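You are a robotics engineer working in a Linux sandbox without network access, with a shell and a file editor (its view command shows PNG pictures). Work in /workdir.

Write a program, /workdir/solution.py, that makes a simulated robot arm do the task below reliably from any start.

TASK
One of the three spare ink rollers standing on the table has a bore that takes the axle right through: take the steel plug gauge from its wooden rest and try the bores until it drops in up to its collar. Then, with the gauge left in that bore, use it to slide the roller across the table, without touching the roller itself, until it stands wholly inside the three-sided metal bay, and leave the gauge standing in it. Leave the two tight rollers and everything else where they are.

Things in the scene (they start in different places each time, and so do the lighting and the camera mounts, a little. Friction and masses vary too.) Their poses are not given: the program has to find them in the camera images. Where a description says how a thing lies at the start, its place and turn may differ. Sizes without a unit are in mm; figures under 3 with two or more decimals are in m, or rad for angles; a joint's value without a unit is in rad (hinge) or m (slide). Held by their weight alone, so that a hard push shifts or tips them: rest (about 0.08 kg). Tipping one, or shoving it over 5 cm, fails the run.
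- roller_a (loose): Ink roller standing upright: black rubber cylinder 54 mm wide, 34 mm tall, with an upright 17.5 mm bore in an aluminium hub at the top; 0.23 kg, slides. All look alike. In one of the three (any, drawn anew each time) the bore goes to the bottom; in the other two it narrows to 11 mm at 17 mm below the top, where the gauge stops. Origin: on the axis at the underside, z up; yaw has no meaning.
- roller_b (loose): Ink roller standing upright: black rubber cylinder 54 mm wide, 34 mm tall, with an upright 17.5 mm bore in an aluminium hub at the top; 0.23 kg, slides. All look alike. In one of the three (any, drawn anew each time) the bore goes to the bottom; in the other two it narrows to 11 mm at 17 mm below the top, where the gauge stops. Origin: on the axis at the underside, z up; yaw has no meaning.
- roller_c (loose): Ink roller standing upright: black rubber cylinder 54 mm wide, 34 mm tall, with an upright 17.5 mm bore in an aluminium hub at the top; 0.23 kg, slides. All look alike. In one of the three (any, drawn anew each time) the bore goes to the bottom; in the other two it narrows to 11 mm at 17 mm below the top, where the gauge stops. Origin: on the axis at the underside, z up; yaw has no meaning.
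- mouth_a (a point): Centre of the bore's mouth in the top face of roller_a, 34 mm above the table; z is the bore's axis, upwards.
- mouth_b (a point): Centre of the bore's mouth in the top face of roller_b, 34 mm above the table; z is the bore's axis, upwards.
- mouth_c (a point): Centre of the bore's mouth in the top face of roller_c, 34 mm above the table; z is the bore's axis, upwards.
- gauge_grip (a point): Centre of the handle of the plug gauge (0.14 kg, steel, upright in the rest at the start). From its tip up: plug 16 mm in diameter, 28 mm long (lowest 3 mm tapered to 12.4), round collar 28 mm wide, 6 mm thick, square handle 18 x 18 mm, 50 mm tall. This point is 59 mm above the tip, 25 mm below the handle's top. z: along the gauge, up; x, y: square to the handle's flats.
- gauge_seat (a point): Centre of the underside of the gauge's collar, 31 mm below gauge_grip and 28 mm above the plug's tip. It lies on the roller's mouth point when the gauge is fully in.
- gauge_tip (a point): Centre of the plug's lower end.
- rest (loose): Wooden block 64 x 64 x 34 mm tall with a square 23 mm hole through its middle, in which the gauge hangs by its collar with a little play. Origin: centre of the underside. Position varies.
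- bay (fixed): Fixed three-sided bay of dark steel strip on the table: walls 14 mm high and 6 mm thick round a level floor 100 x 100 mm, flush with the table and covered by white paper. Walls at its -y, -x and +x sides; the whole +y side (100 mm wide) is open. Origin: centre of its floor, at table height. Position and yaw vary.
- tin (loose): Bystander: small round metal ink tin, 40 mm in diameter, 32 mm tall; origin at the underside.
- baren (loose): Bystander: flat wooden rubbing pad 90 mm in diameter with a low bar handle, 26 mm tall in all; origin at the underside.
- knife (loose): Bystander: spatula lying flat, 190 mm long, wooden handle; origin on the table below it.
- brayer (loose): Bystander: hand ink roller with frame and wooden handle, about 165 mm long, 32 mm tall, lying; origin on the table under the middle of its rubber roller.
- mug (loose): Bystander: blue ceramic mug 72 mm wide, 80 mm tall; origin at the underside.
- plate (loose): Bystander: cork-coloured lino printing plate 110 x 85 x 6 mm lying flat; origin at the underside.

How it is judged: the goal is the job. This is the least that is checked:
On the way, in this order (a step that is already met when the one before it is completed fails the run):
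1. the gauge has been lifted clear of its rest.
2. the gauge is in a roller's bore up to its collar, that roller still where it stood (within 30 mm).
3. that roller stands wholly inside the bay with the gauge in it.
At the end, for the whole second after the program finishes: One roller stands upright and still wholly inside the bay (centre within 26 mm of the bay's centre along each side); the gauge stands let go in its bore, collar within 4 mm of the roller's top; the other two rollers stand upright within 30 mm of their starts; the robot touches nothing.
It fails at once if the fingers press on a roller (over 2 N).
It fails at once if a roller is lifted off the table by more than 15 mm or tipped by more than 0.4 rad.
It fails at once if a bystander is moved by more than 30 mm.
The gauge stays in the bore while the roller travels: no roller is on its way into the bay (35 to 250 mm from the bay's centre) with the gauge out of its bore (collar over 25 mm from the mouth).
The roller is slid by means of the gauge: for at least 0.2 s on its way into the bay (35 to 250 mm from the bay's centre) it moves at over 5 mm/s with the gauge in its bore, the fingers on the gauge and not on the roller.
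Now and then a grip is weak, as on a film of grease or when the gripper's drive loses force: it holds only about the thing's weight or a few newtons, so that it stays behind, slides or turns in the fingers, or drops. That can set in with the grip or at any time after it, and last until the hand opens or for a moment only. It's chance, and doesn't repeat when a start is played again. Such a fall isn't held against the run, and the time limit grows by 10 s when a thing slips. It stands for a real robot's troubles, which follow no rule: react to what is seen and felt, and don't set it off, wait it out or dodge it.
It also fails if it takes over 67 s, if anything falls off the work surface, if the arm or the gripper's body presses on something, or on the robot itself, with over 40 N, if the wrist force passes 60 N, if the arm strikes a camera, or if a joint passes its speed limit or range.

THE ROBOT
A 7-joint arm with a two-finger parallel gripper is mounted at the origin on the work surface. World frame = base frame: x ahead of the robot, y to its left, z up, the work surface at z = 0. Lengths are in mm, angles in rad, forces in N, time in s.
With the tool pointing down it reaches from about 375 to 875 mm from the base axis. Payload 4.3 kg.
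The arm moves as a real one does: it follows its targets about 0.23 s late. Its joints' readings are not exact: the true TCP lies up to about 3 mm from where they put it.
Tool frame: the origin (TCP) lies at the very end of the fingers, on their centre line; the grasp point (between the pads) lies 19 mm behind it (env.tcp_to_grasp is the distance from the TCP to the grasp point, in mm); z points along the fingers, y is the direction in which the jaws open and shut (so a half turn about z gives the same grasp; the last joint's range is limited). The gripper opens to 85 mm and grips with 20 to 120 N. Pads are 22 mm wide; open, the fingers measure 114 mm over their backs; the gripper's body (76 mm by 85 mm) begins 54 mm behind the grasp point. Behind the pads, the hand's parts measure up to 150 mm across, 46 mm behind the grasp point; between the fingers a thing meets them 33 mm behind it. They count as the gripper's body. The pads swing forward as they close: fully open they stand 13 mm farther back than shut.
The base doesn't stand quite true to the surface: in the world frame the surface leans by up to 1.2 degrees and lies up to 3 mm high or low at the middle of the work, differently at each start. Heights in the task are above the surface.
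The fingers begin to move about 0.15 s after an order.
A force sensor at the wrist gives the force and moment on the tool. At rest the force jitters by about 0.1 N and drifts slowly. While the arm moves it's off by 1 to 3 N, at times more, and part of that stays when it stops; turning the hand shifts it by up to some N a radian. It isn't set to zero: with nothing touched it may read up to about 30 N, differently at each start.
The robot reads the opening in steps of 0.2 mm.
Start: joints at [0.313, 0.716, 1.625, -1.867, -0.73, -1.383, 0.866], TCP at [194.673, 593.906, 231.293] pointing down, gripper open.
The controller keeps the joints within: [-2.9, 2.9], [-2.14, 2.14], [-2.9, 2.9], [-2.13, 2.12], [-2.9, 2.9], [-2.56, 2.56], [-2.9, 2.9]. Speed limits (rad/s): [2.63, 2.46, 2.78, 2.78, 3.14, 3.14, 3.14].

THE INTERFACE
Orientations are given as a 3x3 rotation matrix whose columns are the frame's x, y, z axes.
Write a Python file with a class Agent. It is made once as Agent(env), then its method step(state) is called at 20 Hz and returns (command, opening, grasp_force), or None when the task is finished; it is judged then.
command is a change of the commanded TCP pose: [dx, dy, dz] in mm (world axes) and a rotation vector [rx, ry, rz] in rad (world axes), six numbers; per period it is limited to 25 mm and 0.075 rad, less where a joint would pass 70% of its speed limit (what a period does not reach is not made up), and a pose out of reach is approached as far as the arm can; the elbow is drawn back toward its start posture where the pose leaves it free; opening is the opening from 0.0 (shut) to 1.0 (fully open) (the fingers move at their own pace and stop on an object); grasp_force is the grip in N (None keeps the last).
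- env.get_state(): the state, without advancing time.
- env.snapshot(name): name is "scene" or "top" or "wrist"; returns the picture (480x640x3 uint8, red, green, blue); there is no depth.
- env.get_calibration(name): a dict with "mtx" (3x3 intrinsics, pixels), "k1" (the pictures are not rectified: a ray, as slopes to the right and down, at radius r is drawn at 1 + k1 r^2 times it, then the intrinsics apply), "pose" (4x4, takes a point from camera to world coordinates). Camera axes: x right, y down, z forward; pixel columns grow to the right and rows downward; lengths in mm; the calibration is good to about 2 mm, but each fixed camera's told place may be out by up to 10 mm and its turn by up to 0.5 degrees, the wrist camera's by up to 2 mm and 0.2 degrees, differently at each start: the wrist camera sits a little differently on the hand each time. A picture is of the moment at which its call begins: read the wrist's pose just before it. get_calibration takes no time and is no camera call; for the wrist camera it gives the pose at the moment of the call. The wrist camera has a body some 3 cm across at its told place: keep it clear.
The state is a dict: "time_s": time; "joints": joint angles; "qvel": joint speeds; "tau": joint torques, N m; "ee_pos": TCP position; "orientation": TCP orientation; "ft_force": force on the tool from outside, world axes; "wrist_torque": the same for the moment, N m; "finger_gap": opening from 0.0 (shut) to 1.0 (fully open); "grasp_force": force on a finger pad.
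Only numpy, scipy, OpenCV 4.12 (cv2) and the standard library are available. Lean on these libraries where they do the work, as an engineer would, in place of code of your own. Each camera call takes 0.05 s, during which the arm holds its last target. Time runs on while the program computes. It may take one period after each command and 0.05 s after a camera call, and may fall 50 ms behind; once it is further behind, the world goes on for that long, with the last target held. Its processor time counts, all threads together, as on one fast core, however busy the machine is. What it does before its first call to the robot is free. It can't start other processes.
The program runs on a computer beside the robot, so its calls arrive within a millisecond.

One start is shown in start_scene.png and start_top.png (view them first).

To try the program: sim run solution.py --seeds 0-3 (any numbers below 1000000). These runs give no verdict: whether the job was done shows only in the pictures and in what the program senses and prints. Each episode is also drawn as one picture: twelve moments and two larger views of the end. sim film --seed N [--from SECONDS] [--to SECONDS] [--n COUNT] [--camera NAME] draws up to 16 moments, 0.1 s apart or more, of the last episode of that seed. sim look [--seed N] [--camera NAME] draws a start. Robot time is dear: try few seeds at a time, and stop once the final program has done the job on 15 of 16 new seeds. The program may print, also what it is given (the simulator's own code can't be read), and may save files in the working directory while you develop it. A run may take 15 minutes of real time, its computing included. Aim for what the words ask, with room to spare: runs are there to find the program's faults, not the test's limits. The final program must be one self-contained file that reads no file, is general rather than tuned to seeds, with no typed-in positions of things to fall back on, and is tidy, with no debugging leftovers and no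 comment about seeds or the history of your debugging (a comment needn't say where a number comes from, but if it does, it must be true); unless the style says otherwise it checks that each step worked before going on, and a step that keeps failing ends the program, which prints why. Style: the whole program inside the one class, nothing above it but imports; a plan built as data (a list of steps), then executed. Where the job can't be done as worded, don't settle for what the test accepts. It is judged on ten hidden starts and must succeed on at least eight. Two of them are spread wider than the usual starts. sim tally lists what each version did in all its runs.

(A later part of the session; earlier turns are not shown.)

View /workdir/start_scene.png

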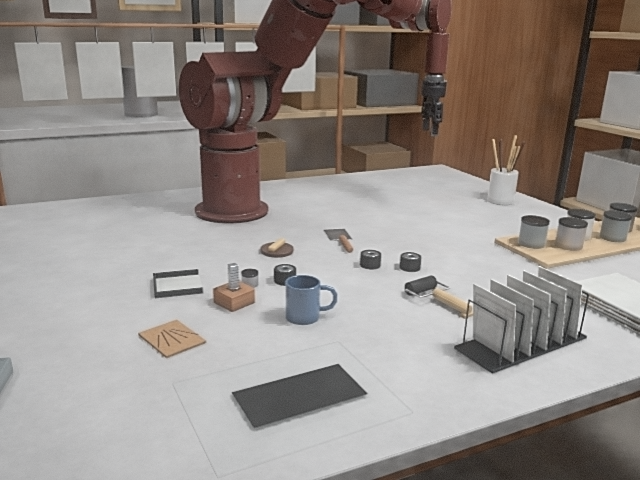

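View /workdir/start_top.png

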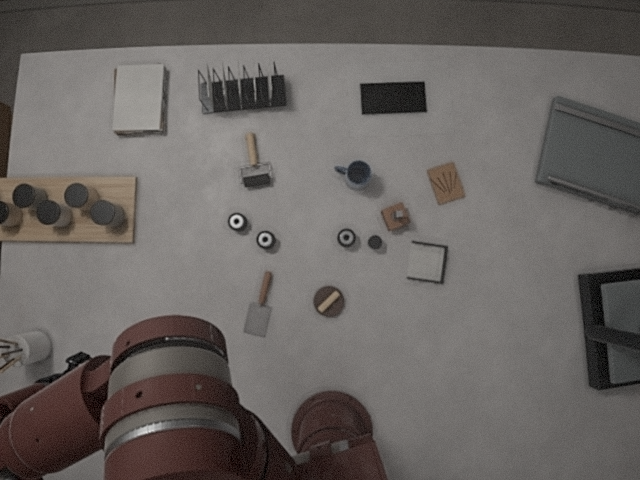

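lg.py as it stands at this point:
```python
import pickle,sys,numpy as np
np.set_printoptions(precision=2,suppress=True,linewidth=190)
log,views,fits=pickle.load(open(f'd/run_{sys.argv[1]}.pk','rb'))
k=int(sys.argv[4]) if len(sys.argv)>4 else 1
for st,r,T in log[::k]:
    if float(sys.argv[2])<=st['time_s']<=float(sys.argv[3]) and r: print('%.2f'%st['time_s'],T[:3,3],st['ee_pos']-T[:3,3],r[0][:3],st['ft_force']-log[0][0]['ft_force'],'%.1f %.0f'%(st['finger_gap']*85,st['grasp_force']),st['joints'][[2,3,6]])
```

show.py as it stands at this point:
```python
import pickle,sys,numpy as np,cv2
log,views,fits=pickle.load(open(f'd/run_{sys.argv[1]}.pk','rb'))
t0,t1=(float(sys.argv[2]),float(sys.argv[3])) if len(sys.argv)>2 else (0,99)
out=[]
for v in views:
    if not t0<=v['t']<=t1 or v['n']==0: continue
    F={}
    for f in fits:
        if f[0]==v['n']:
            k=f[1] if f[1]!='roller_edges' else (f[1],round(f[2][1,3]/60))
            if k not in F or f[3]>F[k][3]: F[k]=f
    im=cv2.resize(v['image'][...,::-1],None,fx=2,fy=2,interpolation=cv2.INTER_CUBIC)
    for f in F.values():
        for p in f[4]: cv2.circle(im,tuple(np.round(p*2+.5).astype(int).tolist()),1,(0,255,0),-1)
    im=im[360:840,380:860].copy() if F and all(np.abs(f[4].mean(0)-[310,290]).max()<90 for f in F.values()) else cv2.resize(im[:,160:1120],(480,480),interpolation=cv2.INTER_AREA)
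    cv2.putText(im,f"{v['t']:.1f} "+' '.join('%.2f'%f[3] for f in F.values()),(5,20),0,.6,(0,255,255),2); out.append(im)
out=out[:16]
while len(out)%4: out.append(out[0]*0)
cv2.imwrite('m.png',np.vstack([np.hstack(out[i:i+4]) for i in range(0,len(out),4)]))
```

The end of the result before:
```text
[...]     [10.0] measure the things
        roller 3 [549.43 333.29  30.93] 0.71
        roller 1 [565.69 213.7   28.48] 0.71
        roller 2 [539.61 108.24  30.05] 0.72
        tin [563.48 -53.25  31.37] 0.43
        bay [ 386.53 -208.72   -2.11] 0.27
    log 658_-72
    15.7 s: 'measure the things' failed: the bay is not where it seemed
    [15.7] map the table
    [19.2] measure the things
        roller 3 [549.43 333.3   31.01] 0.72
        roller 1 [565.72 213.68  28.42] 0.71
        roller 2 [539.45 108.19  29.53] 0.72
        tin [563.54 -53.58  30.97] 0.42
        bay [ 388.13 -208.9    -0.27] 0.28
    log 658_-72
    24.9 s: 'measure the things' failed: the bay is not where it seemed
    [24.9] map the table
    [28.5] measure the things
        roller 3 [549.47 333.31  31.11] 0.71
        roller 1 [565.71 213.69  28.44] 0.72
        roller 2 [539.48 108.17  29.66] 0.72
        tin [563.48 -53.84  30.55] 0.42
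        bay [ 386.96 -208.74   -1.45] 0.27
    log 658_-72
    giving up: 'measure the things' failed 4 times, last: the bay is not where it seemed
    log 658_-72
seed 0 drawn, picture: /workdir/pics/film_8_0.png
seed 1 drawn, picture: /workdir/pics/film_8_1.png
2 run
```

```bash
cd /workdir; python3 lg.py 608_-140 19.5 24; python3 lg.py 608_-140 26.5 28.2 2; python3 show.py 658_-72 5 7; cp m.png m1.png;  python3 show.py 608_-140 8 28; python3 -c "
import cv2,numpy as np
cv2.imwrite('m.png',np.vstack([cv2.imread('m1.png'),cv2.imread('m.png')]))"
```

View /workdir/m.png

```text
19.51 [623.37  29.92  53.03] [-0.18  0.15  1.98] [ 0.  -0.  -0.4] [ 0.83 -0.75 -1.19] 17.0 78 [ 1.29 -2.    0.97]
19.56 [623.37  29.92  52.63] [-0.17  0.15  1.99] [ 0.  -0.  -0.4] [ 0.98 -0.68 -1.32] 17.0 78 [ 1.29 -2.    0.97]
19.61 [623.37  29.92  52.23] [-0.17  0.14  1.99] [ 0.  -0.  -0.4] [ 1.02 -0.17 -1.53] 17.0 78 [ 1.29 -2.    0.97]
19.66 [623.37  29.92  51.83] [-0.17  0.14  1.99] [ 0.  -0.  -0.4] [ 0.69 -0.13 -1.1 ] 17.0 78 [ 1.29 -2.    0.97]
19.71 [623.37  29.92  51.43] [-0.16  0.14  2.  ] [ 0.  -0.  -0.4] [ 0.69 -0.58 -0.99] 17.0 78 [ 1.29 -2.    0.97]
19.76 [623.37  29.92  51.03] [-0.16  0.13  2.  ] [ 0.  -0.  -0.4] [ 0.66 -0.55 -1.07] 17.0 78 [ 1.29 -2.    0.97]
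19.81 [623.37  29.92  50.63] [-0.15  0.13  2.01] [ 0.  -0.  -0.4] [ 0.83 -0.6  -1.23] 17.0 78 [ 1.29 -2.    0.97]
19.86 [623.37  29.92  50.23] [-0.15  0.13  2.01] [ 0.  -0.  -0.4] [ 0.61 -0.78 -1.36] 17.0 78 [ 1.29 -2.    0.97]
19.91 [623.37  29.92  49.83] [-0.15  0.12  2.02] [ 0.  -0.  -0.4] [ 0.66 -0.72 -1.15] 17.0 78 [ 1.28 -2.    0.97]
19.96 [623.37  29.92  49.43] [-0.14  0.12  2.02] [ 0.  -0.  -0.4] [ 0.72 -0.68 -0.87] 17.0 78 [ 1.28 -2.    0.97]
20.01 [623.37  29.92  49.03] [-0.14  0.12  2.02] [ 0.  -0.  -0.4] [ 0.72 -0.46 -1.26] 17.0 78 [ 1.28 -2.    0.97]
20.06 [623.37  29.92  48.63] [-0.13  0.11  2.03] [ 0.  -0.  -0.4] [ 0.82 -0.52 -1.39] 17.0 78 [ 1.28 -2.    0.98]
20.11 [623.37  29.92  48.23] [-0.13  0.11  2.03] [ 0.  -0.  -0.4] [ 1.08 -0.77 -1.14] 17.0 78 [ 1.28 -2.    0.98]
20.16 [623.37  29.92  47.83] [-0.13  0.11  2.03] [ 0.  -0.  -0.4] [ 0.79 -0.76 -1.04] 17.0 78 [ 1.28 -2.    0.98]
20.21 [623.37  29.92  47.43] [-0.13  0.1   2.04] [ 0.  -0.  -0.4] [ 0.55 -0.46 -1.  ] 17.0 78 [ 1.28 -2.    0.98]
20.26 [623.37  29.92  47.03] [-0.12  0.1   2.04] [ 0.  -0.  -0.4] [ 0.82 -0.58 -1.08] 17.0 78 [ 1.28 -2.    0.98]
20.31 [623.37  29.92  46.63] [-0.12  0.1   2.04] [ 0.  -0.  -0.4] [ 0.77 -0.33 -1.38] 17.0 78 [ 1.28 -2.    0.98]
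20.36 [623.37  29.92  46.23] [-0.12  0.1   2.05] [ 0.  -0.  -0.4] [ 0.46 -0.76 -1.37] 17.0 78 [ 1.28 -2.    0.98]
20.41 [623.37  29.92  45.83] [-0.11  0.09  2.05] [ 0.  -0.  -0.4] [ 0.71 -0.5  -1.11] 17.0 78 [ 1.28 -2.    0.98]
20.46 [623.37  29.92  45.43] [-0.11  0.09  2.05] [ 0.  -0.  -0.4] [ 0.73 -0.65 -1.31] 17.0 78 [ 1.28 -2.    0.98]
20.51 [623.37  29.92  45.03] [-0.11  0.09  2.06] [ 0.  -0.  -0.4] [ 0.74 -0.77 -1.42] 17.0 78 [ 1.28 -2.    0.98]
20.56 [623.37  29.92  44.63] [-0.11  0.09  2.06] [ 0.  -0.  -0.4] [ 1.01 -0.65 -1.36] 17.0 78 [ 1.28 -2.    0.98]
20.61 [623.37  29.92  44.23] [-0.1   0.08  2.06] [ 0.  -0.  -0.4] [ 1.21 -0.57 -1.41] 17.0 78 [ 1.28 -2.    0.98]
20.66 [623.37  29.92  43.83] [-0.1   0.08  2.06] [ 0.  -0.  -0.4] [ 1.07 -0.78 -1.59] 17.0 78 [ 1.28 -2.    0.98]
20.71 [623.37  29.92  43.43] [-0.1   0.08  2.07] [ 0.  -0.  -0.4] [ 1.03 -0.6  -1.65] 17.0 78 [ 1.28 -2.    0.98]
20.76 [623.37  29.92  43.03] [-0.09  0.08  2.07] [ 0.  -0.  -0.4] [ 0.64 -0.6  -1.05] 17.0 78 [ 1.28 -2.    0.98]
20.81 [623.37  29.92  46.83] [ 0.01  0.09 -2.  ] [-0.   -0.    3.79] [-4.23 -0.98 24.1 ] 17.0 81 [ 1.27 -2.    0.98]
20.86 [623.37  29.92  46.83] [ 0.14  0.12 -2.11] [-0.   -0.   -0.01] [-9.53 -2.66 38.04] 17.0 83 [ 1.27 -2.    0.98]
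20.91 [623.37  29.92  46.83] [ 0.18  0.14 -2.12] [-0.   -0.   -0.02] [-10.84  -3.41  38.49] 17.0 83 [ 1.27 -2.    0.98]
20.96 [623.37  29.92  46.83] [ 0.18  0.14 -2.12] [-0.   -0.   -0.03] [-10.8   -3.39  38.6 ] 17.0 83 [ 1.27 -2.    0.98]
21.01 [623.37  29.92  46.83] [ 0.18  0.14 -2.12] [-0.   -0.    0.02] [-10.92  -3.34  38.55] 17.0 83 [ 1.27 -2.    0.98]
21.06 [623.37  29.92  46.83] [ 0.18  0.14 -2.12] [-0.   -0.    0.03] [-10.86  -3.42  38.6 ] 17.0 83 [ 1.27 -2.    0.98]
21.11 [623.37  29.92  46.83] [ 0.18  0.14 -2.12] [-0.   -0.    0.04] [-10.86  -3.44  38.64] 17.0 83 [ 1.27 -2.    0.98]
21.16 [623.37  29.92  46.83] [ 0.18  0.14 -2.12] [-0.   -0.    0.04] [-10.87  -3.41  38.54] 17.0 83 [ 1.27 -2.    0.98]
21.21 [623.37  29.92  46.83] [ 0.18  0.14 -2.12] [-0.   -0.    0.04] [-10.91  -3.38  38.55] 17.0 83 [ 1.27 -2.    0.98]
21.26 [623.37  29.92  46.83] [ 0.18  0.14 -2.12] [-0.   -0.    0.04] [-10.85  -3.4   38.59] 17.0 83 [ 1.27 -2.    0.98]
21.31 [623.37  29.92  46.83] [ 0.18  0.14 -2.12] [-0.   -0.    0.05] [-10.91  -3.39  38.44] 17.0 83 [ 1.27 -2.    0.98]
21.36 [623.37  29.92  46.83] [ 0.18  0.14 -2.12] [-0.   -0.    0.05] [-10.83  -3.34  38.59] 17.0 83 [ 1.27 -2.    0.98]
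21.41 [623.37  29.92  46.83] [ 0.18  0.14 -2.12] [-0.   -0.    0.05] [-10.98  -3.22  38.68] 17.0 83 [ 1.27 -2.    0.98]
21.46 [623.37  29.92  46.83] [ 0.18  0.14 -2.12] [-0.   -0.    0.05] [-10.84  -3.26  38.49] 17.0 83 [ 1.27 -2.    0.98]
21.51 [623.37  29.92  46.83] [ 0.18  0.14 -2.12] [-0.   -0.    0.05] [-10.9   -3.3   38.56] 17.0 83 [ 1.27 -2.    0.98]
21.56 [623.37  29.92  46.83] [ 0.18  0.14 -2.12] [-0.   -0.    0.05] [-10.84  -3.34  38.6 ] 17.0 83 [ 1.27 -2.    0.98]
21.61 [623.37  29.92  46.83] [ 0.18  0.14 -2.12] [-0.   -0.    0.05] [-10.9   -3.33  38.5 ] 17.0 83 [ 1.27 -2.    0.98]
21.66 [623.37  29.92  46.83] [ 0.18  0.14 -2.12] [-0.   -0.    0.05] [-10.86  -3.33  38.54] 17.0 83 [ 1.27 -2.    0.98]
21.71 [623.37  29.92  46.83] [ 0.18  0.14 -2.1 ] [-0.   -0.    0.05] [-10.85  -2.97  36.39] 17.0 83 [ 1.27 -2.    0.98]
21.76 [623.37  29.92  46.83] [ 0.18  0.13 -2.07] [-0.   -0.    0.05] [-10.06  -2.21  31.85] 17.0 83 [ 1.27 -2.    0.98]
21.81 [623.37  29.92  46.83] [ 0.11  0.15 -2.05] [-0.   -0.    0.05] [-7.42 -3.22 28.77] 17.0 82 [ 1.27 -2.    0.98]
21.86 [623.37  29.92  46.83] [ 0.09  0.15 -2.03] [-0.   -0.    0.05] [-6.57 -3.4  26.65] 17.0 82 [ 1.27 -2.    0.98]
21.91 [623.37  29.92  46.83] [ 0.09  0.15 -2.02] [-0.   -0.    0.05] [-6.6  -3.04 25.58] 17.0 82 [ 1.27 -2.    0.98]
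21.96 [623.37  29.92  46.83] [ 0.1   0.14 -2.01] [-0.   -0.    0.05] [-6.51 -2.83 25.04] 17.0 82 [ 1.27 -2.    0.98]
22.01 [623.37  29.92  46.83] [ 0.1   0.14 -2.01] [-0.   -0.    0.05] [-6.6  -2.75 24.58] 17.0 82 [ 1.27 -2.    0.98]
22.06 [623.37  29.92  46.83] [ 0.1   0.14 -2.  ] [-0.   -0.    0.04] [-6.58 -2.57 23.69] 17.0 82 [ 1.27 -2.    0.98]
22.11 [623.37  29.92  46.83] [ 0.1   0.14 -1.99] [-0.   -0.    0.04] [-6.19 -2.62 22.59] 17.0 82 [ 1.27 -2.    0.98]
22.16 [623.37  29.92  46.83] [ 0.02  0.16 -1.99] [-0.   -0.    0.04] [-4.18 -3.72 21.67] 17.0 81 [ 1.27 -2.    0.98]
22.32 [623.37  29.92  46.83] [ 0.02  0.15 -1.95] [-0.   -0.    0.05] [-3.42 -3.19 17.26] 17.0 81 [ 1.27 -2.    0.98]
22.38 [623.37  29.92  46.83] [ 0.02  0.15 -1.95] [-0.   -0.    0.05] [-3.32 -3.17 17.25] 17.0 81 [ 1.27 -2.    0.98]
22.43 [623.37  29.92  46.83] [ 0.02  0.15 -1.95] [-0.   -0.    0.05] [-3.31 -3.17 17.33] 17.0 81 [ 1.27 -2.    0.98]
22.48 [623.37  29.92  46.83] [ 0.02  0.16 -1.94] [-0.   -0.    0.04] [-3.28 -3.19 17.25] 17.0 81 [ 1.27 -2.    0.98]
22.52 [623.37  29.92  46.83] [ 0.01  0.15 -1.95] [-0.   -0.    0.04] [-3.42 -3.2  17.22] 17.0 81 [ 1.27 -2.    0.98]
22.57 [623.37  29.92  46.88] [ 0.01  0.15 -2.  ] [-0.  -0.   0.1] [-3.44 -3.14 17.28] 17.0 81 [ 1.27 -2.    0.98]
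22.62 [623.37  29.92  46.88] [-0.05  0.18 -2.01] [ 0.   -0.    0.04] [-1.56 -4.68 17.95] 17.0 81 [ 1.27 -2.    0.98]
22.68 [623.37  29.92  46.88] [-0.08  0.18 -1.99] [ 0.   -0.    0.04] [-0.5  -4.75 15.66] 17.0 80 [ 1.27 -2.    0.98]
22.73 [623.37  29.92  46.88] [-0.07  0.18 -1.94] [ 0.   -0.    0.04] [-0.49 -3.8  11.29] 17.0 80 [ 1.27 -2.    0.98]
22.77 [623.37  29.92  46.88] [-0.1   0.18 -1.91] [ 0.   -0.    0.04] [ 0.54 -3.68  8.5 ] 17.0 79 [ 1.27 -2.    0.98]
22.82 [623.37  29.92  46.88] [-0.12  0.18 -1.9 ] [ 0.   -0.    0.04] [ 1.34 -3.36  7.34] 17.0 79 [ 1.27 -2.    0.98]
22.88 [623.37  29.92  46.88] [-0.13  0.19 -1.89] [ 0.   -0.    0.04] [ 1.53 -3.43  6.92] 17.0 79 [ 1.27 -2.    0.98]
22.93 [623.37  29.92  46.88] [-0.14  0.19 -1.89] [ 0.   -0.    0.04] [ 1.8  -3.43  6.63] 17.0 79 [ 1.27 -2.    0.98]
22.98 [623.37  29.92  46.88] [-0.15  0.19 -1.88] [ 0.   -0.    0.04] [ 2.06 -3.39  6.04] 17.0 79 [ 1.27 -2.    0.98]
23.02 [623.37  29.92  46.88] [-0.17  0.2  -1.86] [ 0.   -0.    0.04] [ 2.34 -3.34  5.38] 17.0 79 [ 1.27 -2.    0.98]
23.07 [623.37  29.92  46.88] [-0.18  0.2  -1.85] [ 0.   -0.    0.04] [ 2.65 -3.33  4.73] 17.0 79 [ 1.27 -2.    0.98]
23.12 [623.37  29.92  46.88] [-0.28  0.27 -1.83] [ 0.01 -0.01  0.04] [ 2.2  -2.07  2.76] 17.0 79 [ 1.27 -2.    0.98]
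23.18 [623.37  29.92  46.88] [-0.56  0.64 -1.68] [ 0.01 -0.02  0.04] [ 0.48 -1.02 -2.13] 17.0 78 [ 1.27 -2.    0.98]
23.23 [623.37  29.92  46.88] [-0.81  1.24 -1.31] [ 0.02 -0.03  0.03] [ 0.3  -0.91 -1.76] 17.0 78 [ 1.28 -2.    0.98]
23.27 [623.37  29.92  46.88] [-0.81  1.86 -0.75] [ 0.02 -0.04  0.01] [ 0.36 -1.2  -1.86] 17.0 78 [ 1.28 -2.    0.98]
23.32 [623.37  29.92  46.88] [-0.55  2.36 -0.08] [ 0.01 -0.06 -0.  ] [ 0.7  -0.3   0.03] 22.9 0 [ 1.28 -2.    0.98]
23.38 [623.37  29.92  46.88] [-0.21  2.65  0.55] [ 0.   -0.06 -0.02] [ 0.79 -0.29  0.11] 30.3 0 [ 1.28 -2.    0.98]
23.43 [623.37  29.92  46.88] [0.03 2.57 1.03] [-0.   -0.06 -0.03] [ 0.81 -0.23  0.33] 37.7 0 [ 1.28 -2.    0.98]
23.48 [623.37  29.92  46.88] [-0.03  1.99  1.32] [ 0.   -0.04 -0.03] [ 0.69 -0.75  0.12] 45.1 0 [ 1.28 -2.    0.98]
23.52 [623.37  29.92  46.88] [-0.21  1.27  1.44] [ 0.   -0.03 -0.03] [ 0.84 -0.15 -0.4 ] 46.6 0 [ 1.28 -2.    0.98]
23.57 [623.37  29.92  46.88] [-0.32  0.72  1.48] [ 0.01 -0.01 -0.03] [ 1.11 -0.62 -0.04] 46.8 0 [ 1.28 -2.    0.98]
23.62 [623.37  29.92  46.88] [-0.37  0.36  1.47] [ 0.01 -0.01 -0.03] [ 1.05 -0.72 -0.07] 46.8 0 [ 1.28 -2.    0.98]
23.68 [623.37  29.92  46.88] [-0.39  0.08  1.47] [ 0.01  0.   -0.03] [ 0.15 -0.77 -0.03] 46.8 0 [ 1.28 -2.    0.98]
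23.73 [623.37  29.92  48.28] [-0.42 -0.13  0.06] [0.01 0.01 1.37] [ 0.6  -0.79  0.1 ] 46.8 0 [ 1.28 -2.    0.98]
23.77 [623.37  29.92  51.09] [-0.45 -0.27 -2.75] [0.01 0.01 2.78] [ 0.73 -0.58  0.14] 46.8 0 [ 1.28 -2.    0.98]
23.82 [623.37  29.92  55.31] [-0.55 -0.36 -6.97] [0.01 0.01 4.18] [ 1.14 -0.64  0.16] 46.8 0 [ 1.28 -2.    0.98]
23.88 [623.37  29.92  60.93] [ -0.79  -0.46 -12.48] [0.02 0.01 5.58] [ 0.81 -0.76 -0.08] 46.8 0 [ 1.28 -2.    0.98]
23.93 [623.37  29.92  67.95] [ -1.21  -0.51 -18.9 ] [0.03 0.01 6.99] [ 1.14 -1.06 -0.67] 46.8 0 [ 1.28 -2.    0.98]
23.98 [623.37  29.92  76.38] [ -1.79  -0.46 -25.91] [0.04 0.01 8.41] [ 1.25 -1.25 -0.74] 46.8 0 [ 1.28 -2.    0.97]
26.52 [623.32  31.18  50.59] [-0.29  0.09 18.41] [ 0.01 -0.   -2.58] [ 0.69  0.35 -0.57] 46.8 0 [ 1.32 -1.99  0.92]
26.62 [623.32  31.18  47.34] [-0.11  0.11 14.42] [ 0.   -0.   -1.29] [-0.21  0.03  0.29] 46.8 0 [ 1.31 -1.99  0.92]
26.73 [623.32  31.18  46.69] [-0.07  0.04  8.7 ] [ 0. -0. -0.] [ 0.18 -1.1   0.  ] 46.8 0 [ 1.3  -2.    0.93]
26.82 [623.32  31.18  46.69] [-0.36  0.14  4.08] [ 0.01 -0.    0.  ] [-0.24 -0.97 -0.21] 46.8 0 [ 1.29 -2.    0.93]
26.93 [623.32  31.18  46.69] [-0.44  0.3   1.8 ] [ 0.01 -0.01  0.  ] [ 0.42 -0.32 -0.16] 46.8 0 [ 1.29 -2.    0.93]
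27.02 [623.32  31.18  46.69] [-0.09  0.33  1.25] [ 0.   -0.01 -0.01] [ 0.69 -0.75  0.02] 46.8 0 [ 1.29 -2.    0.94]
27.12 [623.32  31.18  46.69] [0.26 0.17 1.17] [-0.01 -0.   -0.02] [ 0.83 -0.5  -0.09] 46.8 0 [ 1.29 -2.    0.94]
27.23 [623.32  31.18  46.69] [ 0.31 -0.05  1.01] [-0.01  0.   -0.02] [ 0.71 -0.45 -0.06] 33.4 0 [ 1.29 -2.    0.94]
27.32 [623.32  31.18  46.69] [ 0.13 -0.05  0.64] [-0.    0.   -0.01] [-0.5   2.95  1.31] 18.6 2 [ 1.29 -2.    0.94]
27.43 [623.32  31.18  46.69] [0.28 0.03 0.63] [-0.01 -0.   -0.01] [-4.2  -0.15 28.33] 17.0 79 [ 1.29 -2.    0.94]
27.77 [623.6   31.23  47.32] [-0.2   0.11 -0.34] [ 0.   -0.    0.01] [ 1.01 -1.62  0.82] 17.9 10 [ 1.29 -2.    0.94]
27.88 [623.6   31.23  47.32] [-0.23  0.14 -0.4 ] [ 0.   -0.    0.01] [ 0.97 -1.81  0.8 ] 17.9 10 [ 1.29 -2.    0.94]
27.98 [623.6   31.23  47.32] [-0.23  0.14 -0.4 ] [ 0.   -0.    0.01] [ 0.88 -1.71  0.7 ] 17.9 10 [ 1.29 -2.    0.94]
28.07 [623.6   31.23  46.92] [-0.23  0.14  0.  ] [ 0.   -0.   -0.39] [ 0.97 -1.77  0.95] 17.9 10 [ 1.29 -2.    0.94]
28.18 [623.6   31.23  46.12] [-0.19  0.13  0.84] [ 0.   -0.   -0.39] [ 0.56 -2.46  9.18] 17.0 81 [ 1.29 -2.    0.94]
```

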